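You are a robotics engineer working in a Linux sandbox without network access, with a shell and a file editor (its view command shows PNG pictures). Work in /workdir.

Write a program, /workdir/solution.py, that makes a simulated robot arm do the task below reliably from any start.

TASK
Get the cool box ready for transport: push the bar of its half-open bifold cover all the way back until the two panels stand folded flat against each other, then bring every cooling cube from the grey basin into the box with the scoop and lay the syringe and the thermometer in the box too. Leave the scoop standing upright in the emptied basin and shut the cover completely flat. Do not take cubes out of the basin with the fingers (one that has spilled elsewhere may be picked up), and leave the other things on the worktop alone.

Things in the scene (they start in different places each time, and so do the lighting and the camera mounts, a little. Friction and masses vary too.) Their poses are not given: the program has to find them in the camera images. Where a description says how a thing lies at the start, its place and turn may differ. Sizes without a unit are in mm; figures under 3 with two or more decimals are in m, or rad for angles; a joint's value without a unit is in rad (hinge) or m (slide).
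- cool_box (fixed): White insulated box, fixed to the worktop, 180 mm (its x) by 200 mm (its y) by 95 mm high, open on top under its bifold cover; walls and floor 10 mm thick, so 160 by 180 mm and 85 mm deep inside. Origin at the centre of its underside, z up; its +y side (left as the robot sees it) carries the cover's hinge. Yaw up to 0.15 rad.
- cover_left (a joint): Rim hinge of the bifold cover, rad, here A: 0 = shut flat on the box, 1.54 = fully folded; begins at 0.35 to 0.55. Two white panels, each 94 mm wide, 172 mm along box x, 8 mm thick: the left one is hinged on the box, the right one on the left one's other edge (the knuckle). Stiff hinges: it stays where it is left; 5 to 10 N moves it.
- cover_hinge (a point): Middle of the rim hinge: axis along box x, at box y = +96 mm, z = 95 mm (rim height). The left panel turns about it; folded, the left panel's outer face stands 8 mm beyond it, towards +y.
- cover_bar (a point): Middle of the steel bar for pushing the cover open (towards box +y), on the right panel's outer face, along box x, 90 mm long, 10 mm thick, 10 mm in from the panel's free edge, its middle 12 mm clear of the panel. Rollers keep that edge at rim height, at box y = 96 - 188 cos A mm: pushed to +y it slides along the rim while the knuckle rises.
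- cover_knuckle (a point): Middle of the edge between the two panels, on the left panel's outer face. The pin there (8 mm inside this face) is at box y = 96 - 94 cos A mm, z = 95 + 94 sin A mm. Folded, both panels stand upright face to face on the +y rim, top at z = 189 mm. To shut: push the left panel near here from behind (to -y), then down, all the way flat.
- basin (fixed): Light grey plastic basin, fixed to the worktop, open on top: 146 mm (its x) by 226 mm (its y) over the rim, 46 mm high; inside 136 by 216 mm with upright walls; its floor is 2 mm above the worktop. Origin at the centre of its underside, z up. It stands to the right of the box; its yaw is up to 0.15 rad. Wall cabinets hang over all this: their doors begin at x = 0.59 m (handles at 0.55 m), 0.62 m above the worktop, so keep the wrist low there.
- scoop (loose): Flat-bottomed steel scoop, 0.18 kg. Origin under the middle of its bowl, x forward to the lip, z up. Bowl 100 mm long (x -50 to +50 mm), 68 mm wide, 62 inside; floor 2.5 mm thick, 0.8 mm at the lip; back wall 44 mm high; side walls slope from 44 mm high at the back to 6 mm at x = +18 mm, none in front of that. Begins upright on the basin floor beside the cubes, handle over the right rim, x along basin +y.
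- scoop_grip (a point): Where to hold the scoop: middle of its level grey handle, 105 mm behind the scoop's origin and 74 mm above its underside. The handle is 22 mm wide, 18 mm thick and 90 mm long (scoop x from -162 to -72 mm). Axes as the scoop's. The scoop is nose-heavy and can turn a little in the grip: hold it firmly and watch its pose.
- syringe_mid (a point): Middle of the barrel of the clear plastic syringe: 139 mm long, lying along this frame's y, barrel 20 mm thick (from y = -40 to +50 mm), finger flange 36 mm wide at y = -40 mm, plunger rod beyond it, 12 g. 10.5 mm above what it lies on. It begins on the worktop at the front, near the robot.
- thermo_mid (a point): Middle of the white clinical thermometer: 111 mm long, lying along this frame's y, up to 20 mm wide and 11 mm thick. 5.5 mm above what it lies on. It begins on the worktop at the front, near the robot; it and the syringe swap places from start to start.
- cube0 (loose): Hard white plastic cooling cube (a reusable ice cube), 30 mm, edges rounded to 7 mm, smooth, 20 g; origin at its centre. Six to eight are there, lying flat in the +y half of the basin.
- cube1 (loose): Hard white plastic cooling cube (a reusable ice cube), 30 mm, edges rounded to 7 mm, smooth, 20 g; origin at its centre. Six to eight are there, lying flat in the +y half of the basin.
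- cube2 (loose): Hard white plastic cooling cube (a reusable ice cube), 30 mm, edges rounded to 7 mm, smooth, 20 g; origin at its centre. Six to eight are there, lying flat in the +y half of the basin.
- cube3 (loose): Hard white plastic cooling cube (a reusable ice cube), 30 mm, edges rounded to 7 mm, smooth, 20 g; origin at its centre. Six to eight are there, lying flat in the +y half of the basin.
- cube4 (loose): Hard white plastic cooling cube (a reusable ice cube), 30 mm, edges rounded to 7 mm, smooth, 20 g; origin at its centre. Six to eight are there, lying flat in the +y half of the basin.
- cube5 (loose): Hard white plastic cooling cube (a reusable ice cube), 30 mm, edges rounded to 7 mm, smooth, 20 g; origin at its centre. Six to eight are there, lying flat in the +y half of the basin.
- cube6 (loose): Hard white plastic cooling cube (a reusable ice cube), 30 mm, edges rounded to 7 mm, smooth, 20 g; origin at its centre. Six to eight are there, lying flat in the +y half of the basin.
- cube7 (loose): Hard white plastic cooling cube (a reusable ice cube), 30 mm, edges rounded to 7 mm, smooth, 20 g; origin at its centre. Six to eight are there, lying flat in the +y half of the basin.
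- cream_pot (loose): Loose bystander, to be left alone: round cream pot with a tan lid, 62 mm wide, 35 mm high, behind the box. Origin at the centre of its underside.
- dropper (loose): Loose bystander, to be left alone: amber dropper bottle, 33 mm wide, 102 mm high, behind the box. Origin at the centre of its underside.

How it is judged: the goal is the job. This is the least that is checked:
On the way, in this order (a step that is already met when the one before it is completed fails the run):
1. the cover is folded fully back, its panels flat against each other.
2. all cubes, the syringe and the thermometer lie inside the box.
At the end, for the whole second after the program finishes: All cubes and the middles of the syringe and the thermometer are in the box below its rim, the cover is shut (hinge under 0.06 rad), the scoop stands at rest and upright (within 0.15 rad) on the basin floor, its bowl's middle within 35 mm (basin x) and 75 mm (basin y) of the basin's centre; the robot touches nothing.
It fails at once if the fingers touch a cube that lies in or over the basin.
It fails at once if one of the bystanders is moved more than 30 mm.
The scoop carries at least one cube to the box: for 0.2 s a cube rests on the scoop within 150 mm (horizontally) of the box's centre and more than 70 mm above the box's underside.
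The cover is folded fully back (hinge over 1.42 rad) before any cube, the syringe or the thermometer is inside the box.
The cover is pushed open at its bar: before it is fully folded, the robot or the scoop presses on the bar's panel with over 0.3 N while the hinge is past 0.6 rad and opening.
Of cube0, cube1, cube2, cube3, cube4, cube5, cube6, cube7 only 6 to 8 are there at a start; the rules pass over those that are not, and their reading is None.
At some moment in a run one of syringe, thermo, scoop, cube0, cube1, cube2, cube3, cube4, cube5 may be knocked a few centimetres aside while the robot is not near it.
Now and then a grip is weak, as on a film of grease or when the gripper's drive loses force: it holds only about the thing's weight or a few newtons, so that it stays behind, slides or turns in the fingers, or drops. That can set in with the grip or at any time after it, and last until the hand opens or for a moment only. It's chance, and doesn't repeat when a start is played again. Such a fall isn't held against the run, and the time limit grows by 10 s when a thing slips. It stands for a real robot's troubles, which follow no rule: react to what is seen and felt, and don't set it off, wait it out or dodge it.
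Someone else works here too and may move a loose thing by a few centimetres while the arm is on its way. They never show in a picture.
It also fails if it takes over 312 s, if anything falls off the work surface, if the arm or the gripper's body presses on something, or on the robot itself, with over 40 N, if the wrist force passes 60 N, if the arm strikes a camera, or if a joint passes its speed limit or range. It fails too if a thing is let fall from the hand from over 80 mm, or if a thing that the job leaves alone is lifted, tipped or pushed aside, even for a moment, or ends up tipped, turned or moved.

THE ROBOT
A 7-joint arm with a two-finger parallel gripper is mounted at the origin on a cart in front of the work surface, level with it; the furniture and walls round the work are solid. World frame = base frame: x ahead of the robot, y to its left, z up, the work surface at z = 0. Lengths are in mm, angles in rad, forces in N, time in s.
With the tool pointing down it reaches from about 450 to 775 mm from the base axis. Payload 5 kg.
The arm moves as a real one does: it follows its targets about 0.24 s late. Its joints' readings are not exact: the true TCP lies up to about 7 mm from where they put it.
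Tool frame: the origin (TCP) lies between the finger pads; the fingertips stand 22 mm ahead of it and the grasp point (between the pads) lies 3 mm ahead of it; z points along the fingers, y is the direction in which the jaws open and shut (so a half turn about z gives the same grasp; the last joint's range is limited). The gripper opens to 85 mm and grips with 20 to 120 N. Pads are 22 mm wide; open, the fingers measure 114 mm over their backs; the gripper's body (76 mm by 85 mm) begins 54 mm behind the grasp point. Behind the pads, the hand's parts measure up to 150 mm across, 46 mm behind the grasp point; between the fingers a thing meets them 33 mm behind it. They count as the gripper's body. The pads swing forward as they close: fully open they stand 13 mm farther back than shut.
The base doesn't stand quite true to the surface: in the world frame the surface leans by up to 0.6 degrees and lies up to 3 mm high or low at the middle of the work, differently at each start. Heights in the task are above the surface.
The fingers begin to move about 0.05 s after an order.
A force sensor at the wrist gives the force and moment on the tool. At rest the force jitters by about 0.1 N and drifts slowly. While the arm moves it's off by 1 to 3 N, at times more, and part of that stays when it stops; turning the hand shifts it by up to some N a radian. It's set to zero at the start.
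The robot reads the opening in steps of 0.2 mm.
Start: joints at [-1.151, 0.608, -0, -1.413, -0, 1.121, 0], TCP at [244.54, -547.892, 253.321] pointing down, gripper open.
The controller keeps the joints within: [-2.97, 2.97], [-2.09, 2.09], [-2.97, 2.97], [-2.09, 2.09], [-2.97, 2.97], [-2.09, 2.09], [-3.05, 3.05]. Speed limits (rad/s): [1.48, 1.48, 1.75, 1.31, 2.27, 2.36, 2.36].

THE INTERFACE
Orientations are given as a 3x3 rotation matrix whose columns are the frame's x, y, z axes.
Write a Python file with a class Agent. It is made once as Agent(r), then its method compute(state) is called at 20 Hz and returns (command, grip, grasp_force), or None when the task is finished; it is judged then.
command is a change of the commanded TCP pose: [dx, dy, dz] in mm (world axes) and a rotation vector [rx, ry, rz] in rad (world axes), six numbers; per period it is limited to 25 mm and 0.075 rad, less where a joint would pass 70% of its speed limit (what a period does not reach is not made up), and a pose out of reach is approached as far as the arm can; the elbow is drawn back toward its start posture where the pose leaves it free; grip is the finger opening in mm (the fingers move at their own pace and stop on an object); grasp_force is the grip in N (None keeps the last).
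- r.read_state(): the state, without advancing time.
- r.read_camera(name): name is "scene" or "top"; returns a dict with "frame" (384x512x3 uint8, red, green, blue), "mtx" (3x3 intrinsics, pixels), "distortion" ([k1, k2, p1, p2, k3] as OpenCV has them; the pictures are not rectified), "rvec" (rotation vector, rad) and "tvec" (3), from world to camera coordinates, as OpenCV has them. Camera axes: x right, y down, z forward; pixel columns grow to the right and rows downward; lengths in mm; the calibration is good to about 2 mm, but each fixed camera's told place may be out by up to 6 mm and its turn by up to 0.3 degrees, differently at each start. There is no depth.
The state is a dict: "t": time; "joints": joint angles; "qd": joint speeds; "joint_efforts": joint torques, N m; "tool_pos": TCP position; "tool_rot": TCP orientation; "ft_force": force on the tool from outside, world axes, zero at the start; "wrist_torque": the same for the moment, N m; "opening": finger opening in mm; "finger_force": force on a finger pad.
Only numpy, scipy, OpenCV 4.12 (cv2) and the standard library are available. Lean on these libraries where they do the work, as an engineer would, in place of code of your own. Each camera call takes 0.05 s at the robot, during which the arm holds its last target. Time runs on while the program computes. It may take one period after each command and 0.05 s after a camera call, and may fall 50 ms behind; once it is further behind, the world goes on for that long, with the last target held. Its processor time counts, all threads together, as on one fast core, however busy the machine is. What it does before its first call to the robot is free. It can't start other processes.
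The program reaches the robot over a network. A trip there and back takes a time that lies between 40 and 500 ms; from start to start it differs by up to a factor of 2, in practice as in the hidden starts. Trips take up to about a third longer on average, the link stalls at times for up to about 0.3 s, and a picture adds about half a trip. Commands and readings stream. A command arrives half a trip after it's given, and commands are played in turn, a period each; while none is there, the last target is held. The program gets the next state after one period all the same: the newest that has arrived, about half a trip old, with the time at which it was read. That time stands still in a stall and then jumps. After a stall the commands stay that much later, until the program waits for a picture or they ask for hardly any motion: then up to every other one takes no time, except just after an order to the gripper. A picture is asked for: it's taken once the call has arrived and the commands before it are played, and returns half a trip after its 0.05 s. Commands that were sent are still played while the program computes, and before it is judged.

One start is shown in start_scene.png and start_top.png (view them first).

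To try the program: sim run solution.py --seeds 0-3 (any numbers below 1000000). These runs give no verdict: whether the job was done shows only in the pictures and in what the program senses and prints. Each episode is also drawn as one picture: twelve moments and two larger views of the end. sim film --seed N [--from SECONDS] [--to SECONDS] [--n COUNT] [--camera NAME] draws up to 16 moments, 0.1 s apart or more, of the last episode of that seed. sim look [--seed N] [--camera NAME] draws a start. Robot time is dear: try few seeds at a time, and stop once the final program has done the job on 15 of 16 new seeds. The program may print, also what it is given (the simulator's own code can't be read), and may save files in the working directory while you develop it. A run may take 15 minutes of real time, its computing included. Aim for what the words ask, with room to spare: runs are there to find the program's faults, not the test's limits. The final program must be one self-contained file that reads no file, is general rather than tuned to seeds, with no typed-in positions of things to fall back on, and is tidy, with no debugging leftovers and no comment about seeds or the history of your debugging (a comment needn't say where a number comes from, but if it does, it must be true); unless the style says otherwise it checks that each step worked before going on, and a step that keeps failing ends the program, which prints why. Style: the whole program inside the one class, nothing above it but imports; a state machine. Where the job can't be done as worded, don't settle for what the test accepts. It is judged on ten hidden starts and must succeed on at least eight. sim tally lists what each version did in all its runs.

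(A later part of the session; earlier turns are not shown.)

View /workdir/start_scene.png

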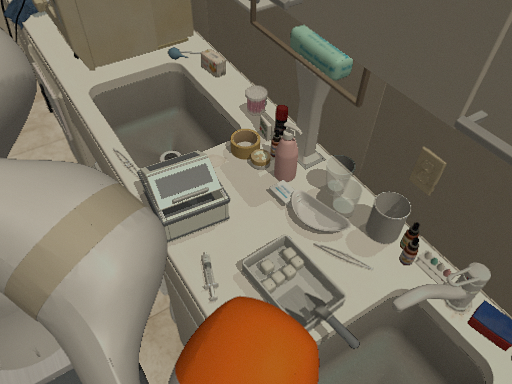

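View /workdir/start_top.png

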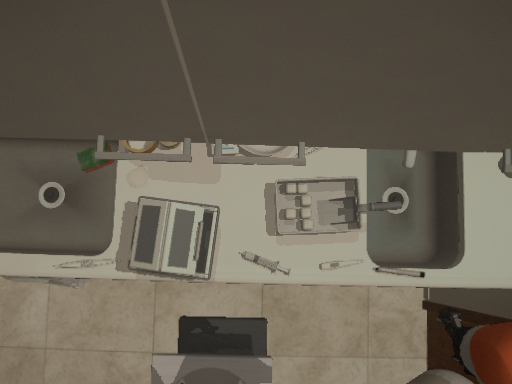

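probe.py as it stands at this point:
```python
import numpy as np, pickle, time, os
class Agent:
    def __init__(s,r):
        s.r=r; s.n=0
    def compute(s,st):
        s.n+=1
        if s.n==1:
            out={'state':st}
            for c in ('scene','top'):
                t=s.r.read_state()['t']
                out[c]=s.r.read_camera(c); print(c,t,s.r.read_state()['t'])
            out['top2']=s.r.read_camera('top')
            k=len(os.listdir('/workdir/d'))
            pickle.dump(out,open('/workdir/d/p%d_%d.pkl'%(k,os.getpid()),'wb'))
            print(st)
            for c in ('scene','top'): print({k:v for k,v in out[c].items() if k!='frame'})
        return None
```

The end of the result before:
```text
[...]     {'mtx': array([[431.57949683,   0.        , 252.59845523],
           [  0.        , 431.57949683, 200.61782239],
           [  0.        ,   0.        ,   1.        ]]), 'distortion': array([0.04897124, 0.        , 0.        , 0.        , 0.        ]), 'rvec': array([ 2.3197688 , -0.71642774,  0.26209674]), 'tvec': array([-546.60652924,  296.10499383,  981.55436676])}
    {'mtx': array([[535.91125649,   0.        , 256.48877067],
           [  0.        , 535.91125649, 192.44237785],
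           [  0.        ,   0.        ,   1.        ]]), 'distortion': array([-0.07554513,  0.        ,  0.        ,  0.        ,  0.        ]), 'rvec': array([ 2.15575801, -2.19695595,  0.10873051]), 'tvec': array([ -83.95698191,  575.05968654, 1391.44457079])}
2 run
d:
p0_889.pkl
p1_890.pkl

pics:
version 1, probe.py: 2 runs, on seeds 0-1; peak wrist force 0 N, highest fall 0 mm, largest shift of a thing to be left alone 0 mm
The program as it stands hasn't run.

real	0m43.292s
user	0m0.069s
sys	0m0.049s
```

```bash
cd /workdir; cat > v.py <<'E'
import pickle,glob,cv2,numpy as np
for i,f in enumerate(sorted(glob.glob('d/p*.pkl'))):
    o=pickle.load(open(f,'rb'))
    for c,(x0,y0,x1,y1) in (('scene',(100,110,420,380)),('top',(90,120,440,310))):
        d=o[c]; R=cv2.Rodrigues(d['rvec'])[0]; print(c,-R.T@d['tvec'],R[2])
        im=d['frame'][y0:y1,x0:x1,::-1]
        cv2.imwrite(f'pics/z{i}_{c}.png',cv2.resize(im,None,fx=4,fy=4,interpolation=cv2.INTER_CUBIC))
    print(np.std(o['top']['frame'].astype(float)-o['top2']['frame']))
E
python3 v.py; ls pics; sim look --seed 2 --camera x
```

View /workdir/pics/z0_top.png

View /workdir/pics/z0_scene.png

View /workdir/pics/z1_top.png

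View /workdir/pics/z1_scene.png

```text
scene [ 215.57386186 -670.95668899  923.71579594] [ 0.3688772   0.55611116 -0.7447617 ]
top [ 440.92778625  -84.67343448 1439.53933891] [ 0.09335893 -0.00715721 -0.99560679]
1.4397268278975806
scene [ 191.92586294 -694.96060193  917.18272929] [ 0.35947048  0.56345613 -0.74384015]
top [ 429.48685687  -82.81735265 1445.69880641] [ 0.12588419  0.00389204 -0.99203731]
1.3487057114324086
z0_scene.png
z0_top.png
z1_scene.png
z1_top.png
refused: cameras: scene, top
```

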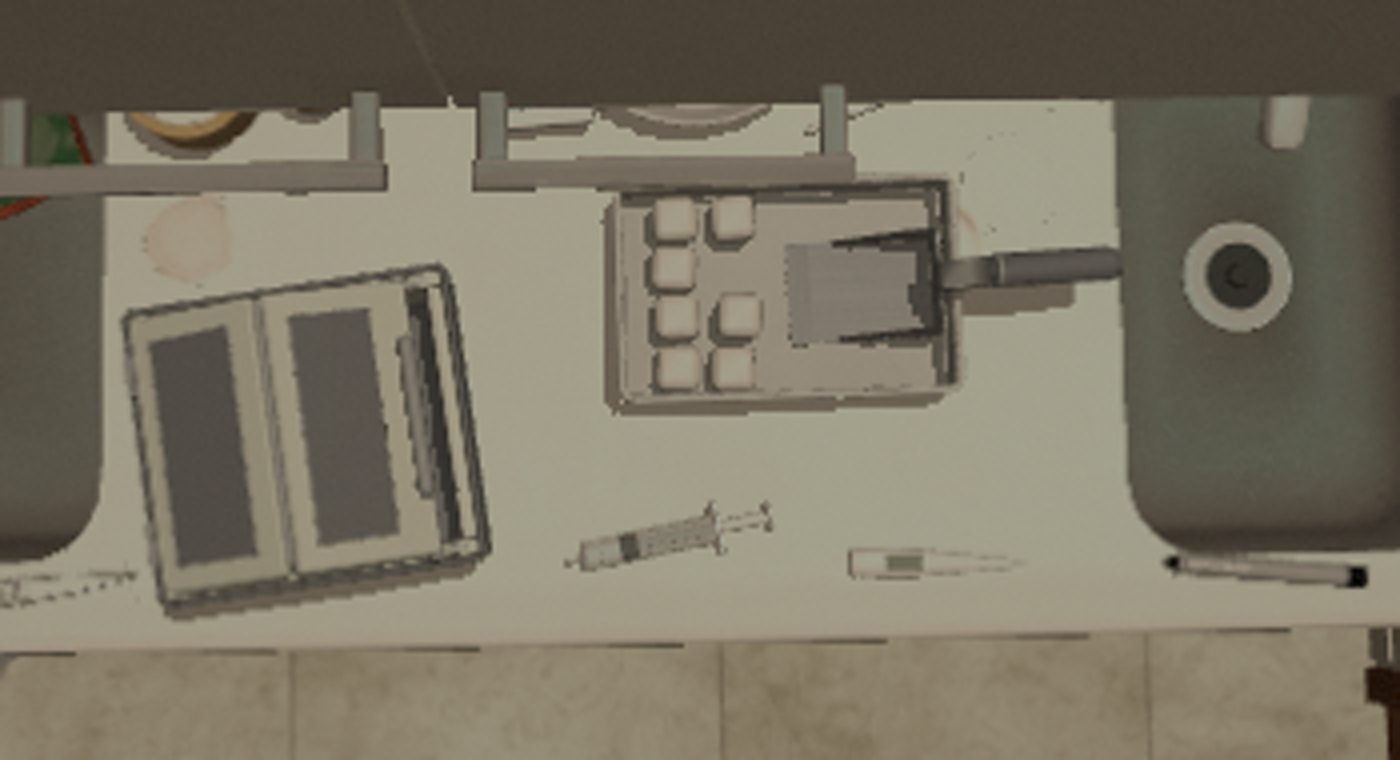

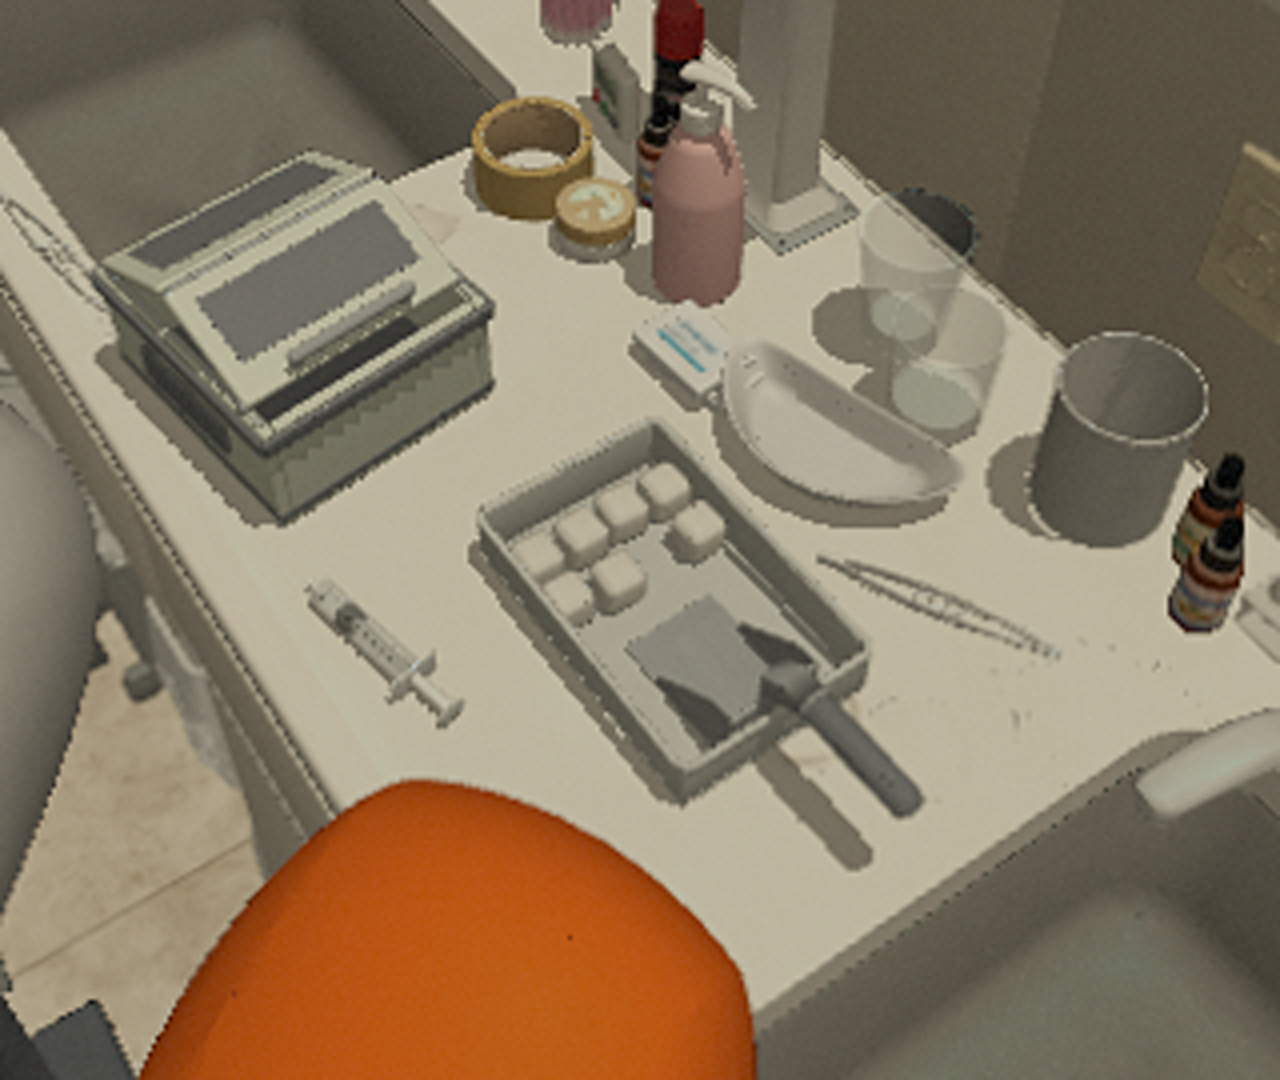

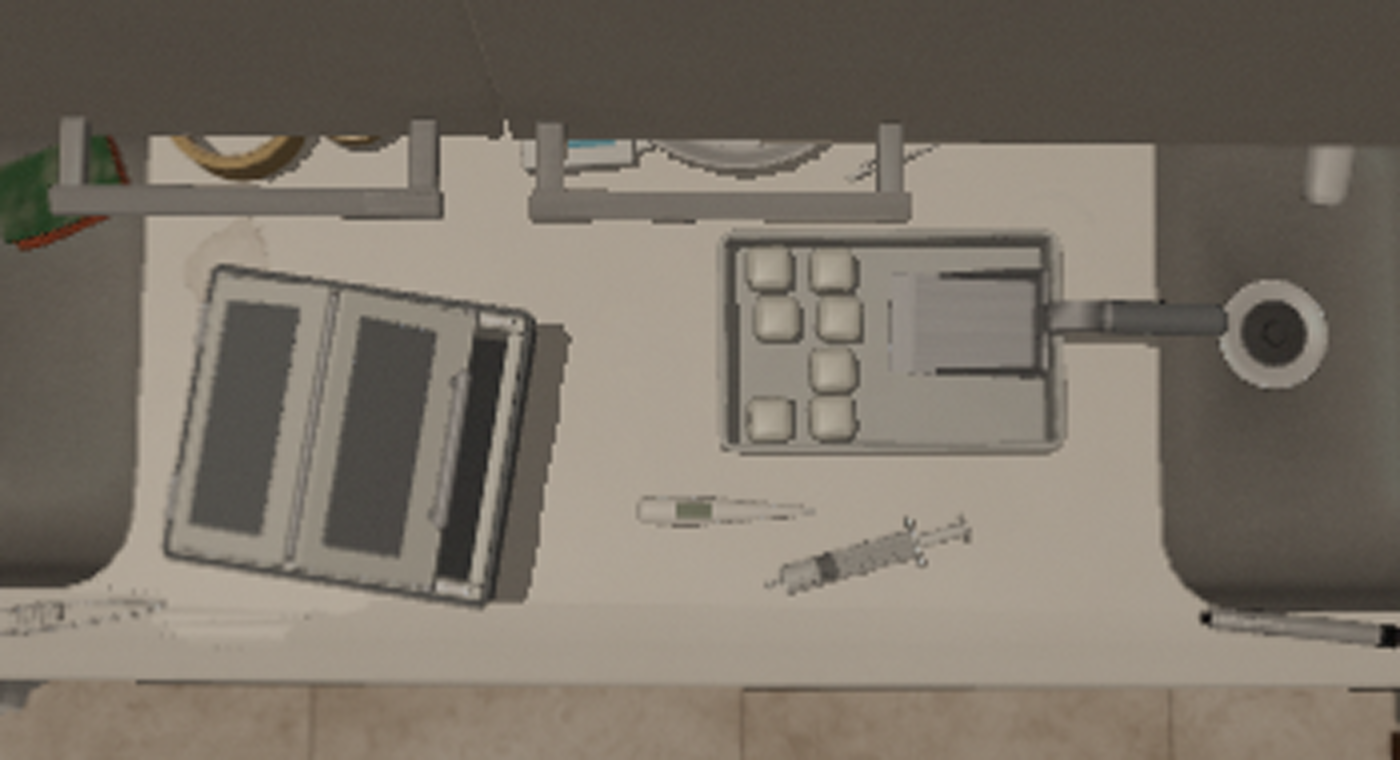

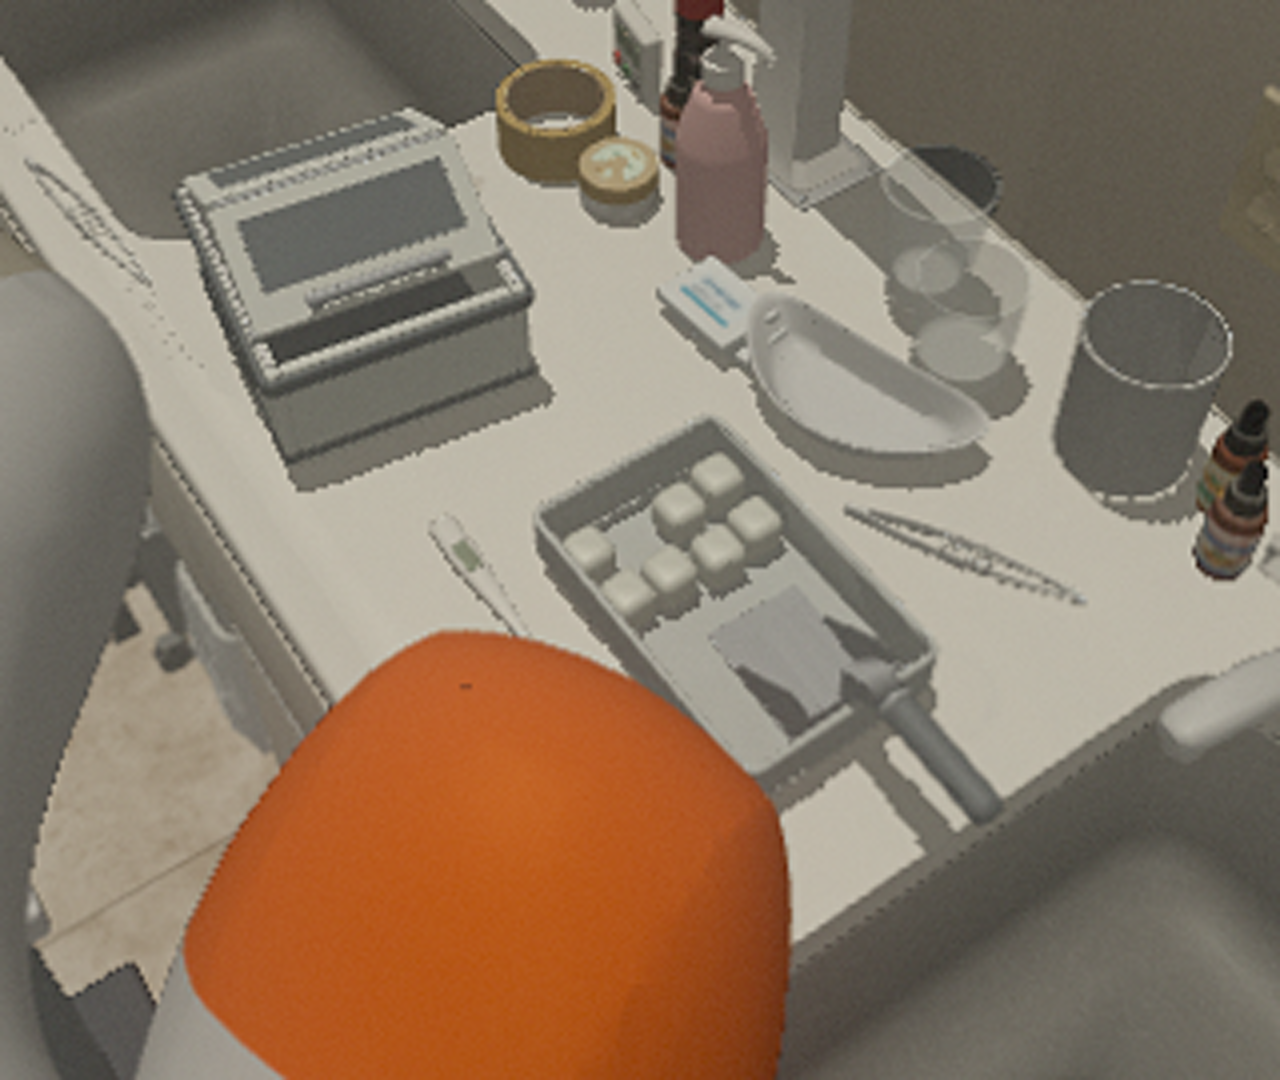

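```bash
cd /workdir; sed -i '/print(st)/d;/k!=.frame/d' probe.py; time sim run probe.py --seeds 2-11 | grep -v peaks | tr '\n' ' '; ls d
cat > common.py <<'E'
import pickle,glob,cv2,numpy as np
def load():
    fs=sorted(glob.glob('d/p*.pkl'),key=lambda f:int(f.split('_')[1][:-4]))
    return [pickle.load(open(f,'rb')) for f in fs]
def proj(d,P):
    return cv2.projectPoints(np.asarray(P,float).reshape(-1,3),d['rvec'],d['tvec'],d['mtx'],d['distortion'])[0].reshape(-1,2)
def ortho(d,z,x0,x1,y0,y1,s=1.):
    X,Y=np.meshgrid(np.arange(x1,x0,-s),np.arange(y1,y0,-s),indexing='ij')
    uv=proj(d,np.stack([X,Y,X*0+z],-1)).reshape(*X.shape,2).astype(np.float32)
    return cv2.remap(d['frame'],uv,None,cv2.INTER_CUBIC)
def tile(ims,n):
    ims=list(ims)
    while len(ims)%n: ims.append(ims[0]*0)
    return np.vstack([np.hstack(ims[i:i+n]) for i in range(0,len(ims),n)])
E
python3 -c "
from common import *
D=load()
cv2.imwrite('pics/a.png',tile([ortho(o['top'],0,330,730,-500,300,1.25) for o in D],3)[...,::-1])
cv2.imwrite('pics/b.png',tile([cv2.resize(o['scene']['frame'][110:380,100:420],None,fx=1.6,fy=1.6,interpolation=cv2.INTER_CUBIC) for o in D],4)[...,::-1])
"
```

View /workdir/pics/a.png

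View /workdir/pics/b.png

```text
seed 2: ran (2.11 s)   printed:     scene 0.0 0.1917     top 0.1917 0.4667 seed 3: ran (2.18 s)   printed:     scene 0.0 0.2167     top 0.2167 0.5083 seed 4: ran (2.3 s)   printed:     scene 0.0 0.2417     top 0.2417 0.575 seed 5: ran (1.99 s)   printed:     scene 0.0 0.175     top 0.175 0.4 seed 6: ran (2.31 s)   printed:     scene 0.0 0.2417     top 0.2417 0.575 seed 7: ran (2.19 s)   printed:     scene 0.0 0.2167     top 0.2167 0.5083 seed 8: ran (2.3 s)   printed:     scene 0.0 0.2417     top 0.2417 0.575 seed 9: ran (2.1 s)   printed:     scene 0.0 0.2     top 0.2 0.4667 seed 10: ran (2.01 s)   printed:     scene 0.0 0.1833     top 0.1833 0.4167 seed 11: ran (2.08 s)   printed:     scene 0.0 0.1917     top 0.1917 0.4583 10 run p0_889.pkl
p10_1040.pkl
p11_1043.pkl
p1_890.pkl
p2_974.pkl
p3_976.pkl
p4_980.pkl
p5_977.pkl
p6_1008.pkl
p7_1011.pkl
p8_1014.pkl
p9_1017.pkl

real	1m6.987s
user	0m0.086s
sys	0m0.023s
```

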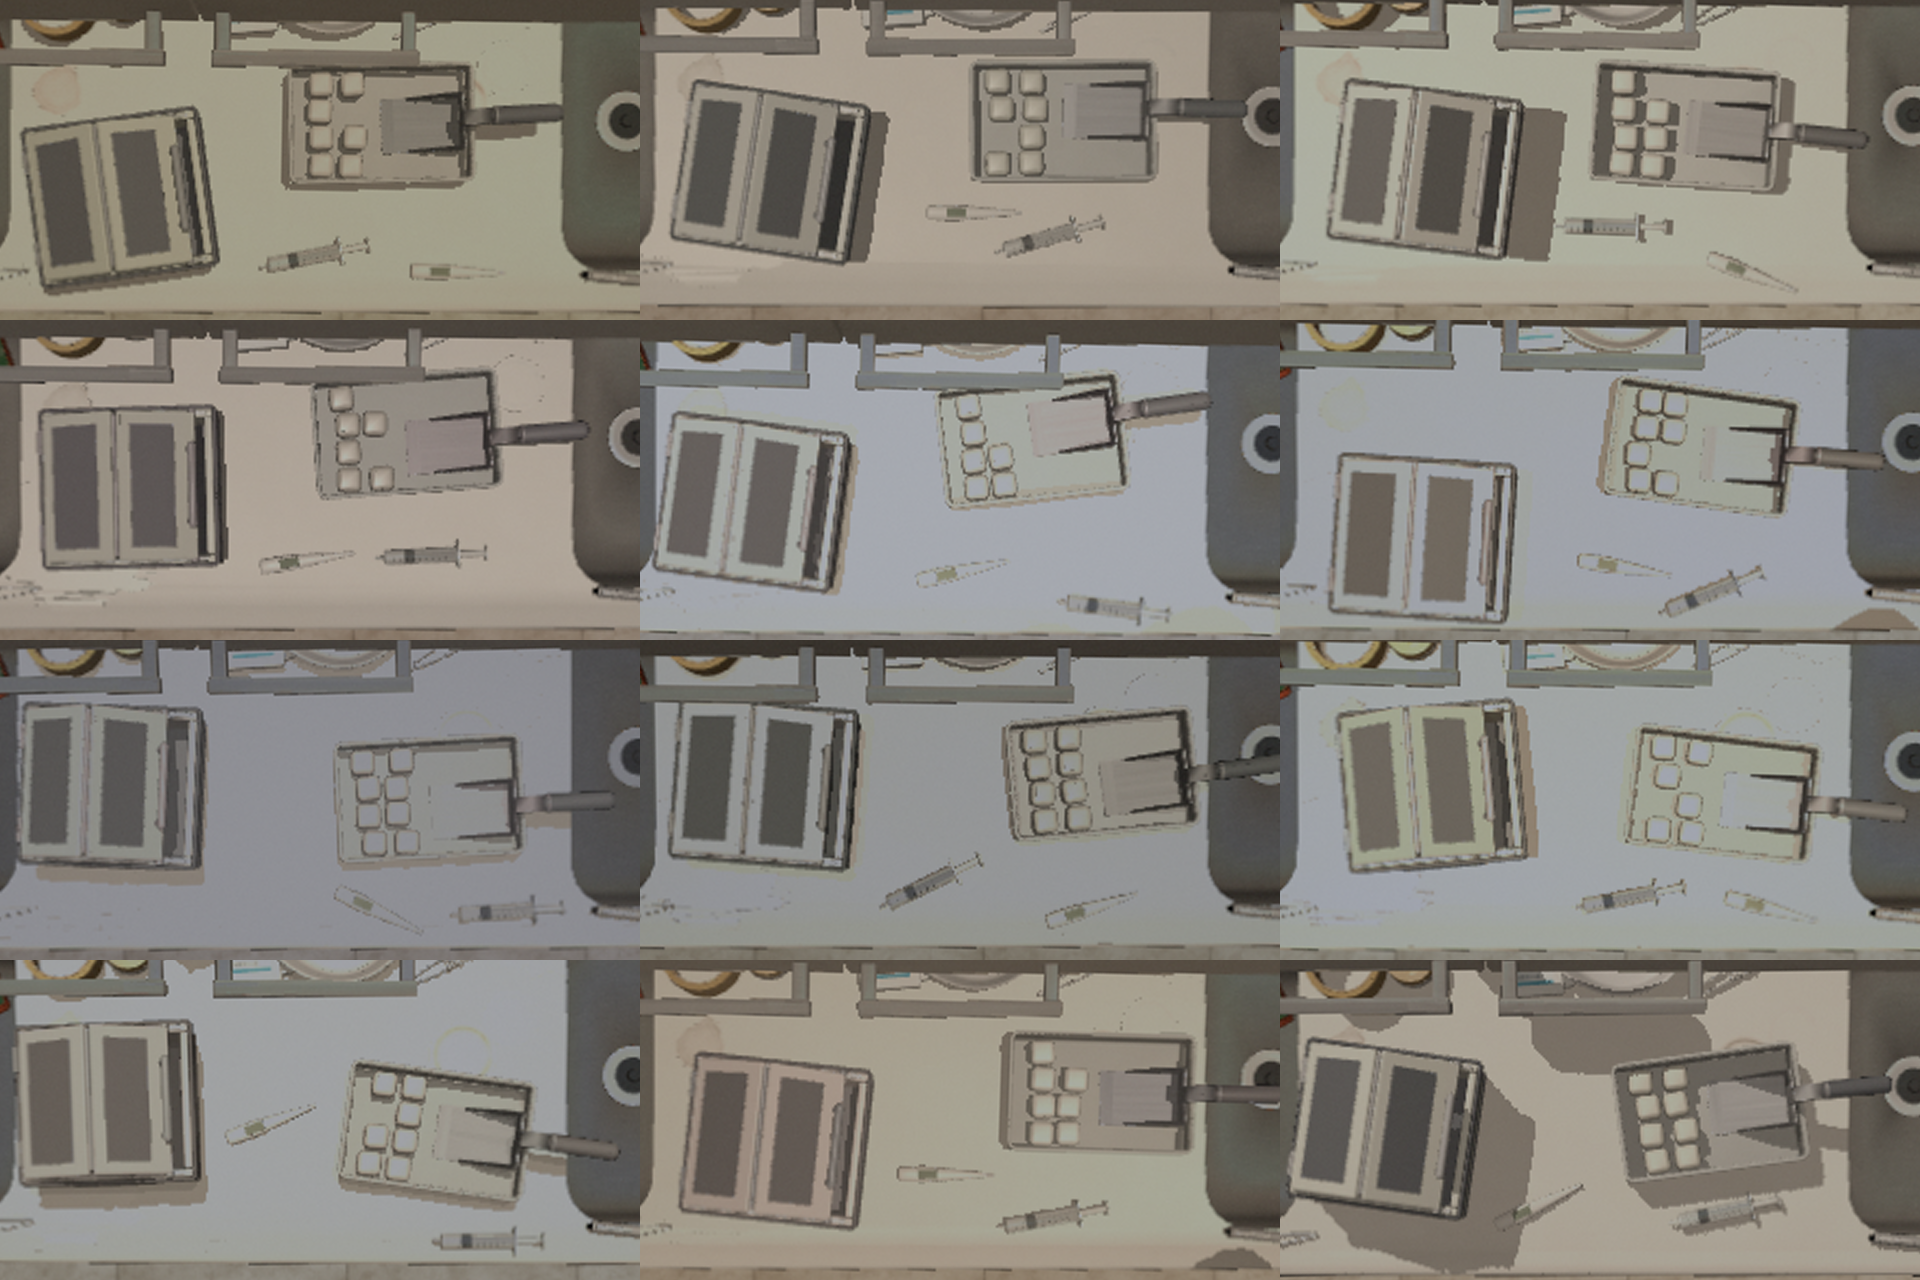

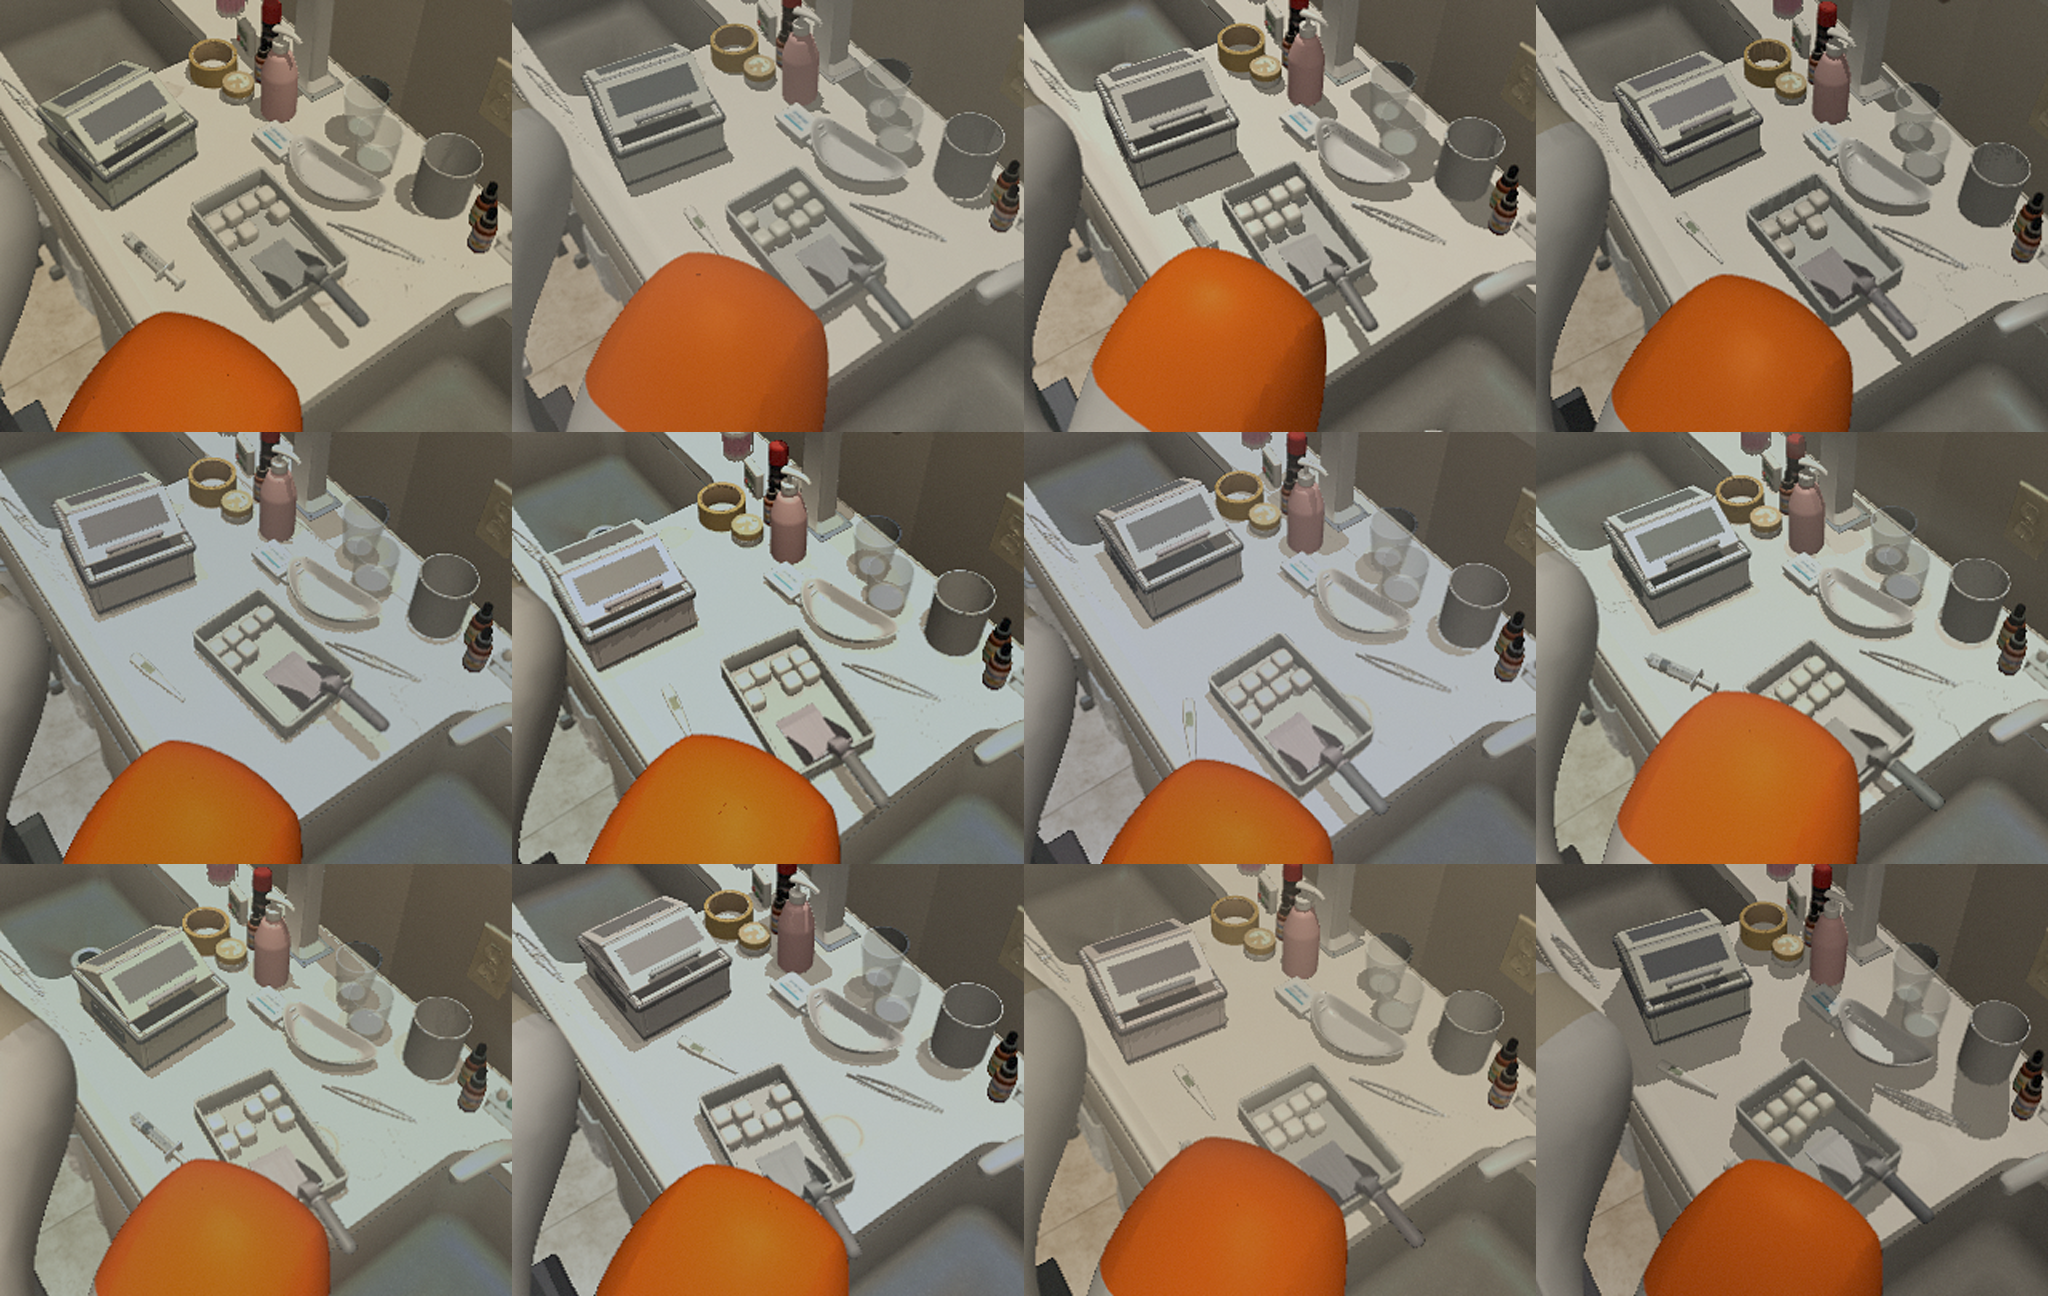

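```bash
cd /workdir; python3 -c "
from common import *
D=load()
ims=[]
for i in (4,7,8,11):
    ims.append(ortho(D[i]['top'],10,340,700,-470,70,0.55))
cv2.imwrite('pics/a.png',tile(ims,2)[...,::-1])
ims=[]
for i in (0,4,6,10):
    ims.append(cv2.resize(D[i]['scene']['frame'][135:255,115:255],None,fx=7,fy=7,interpolation=cv2.INTER_CUBIC))
cv2.imwrite('pics/b.png',tile(ims,2)[...,::-1])
"
```

View /workdir/pics/a.png

View /workdir/pics/b.png

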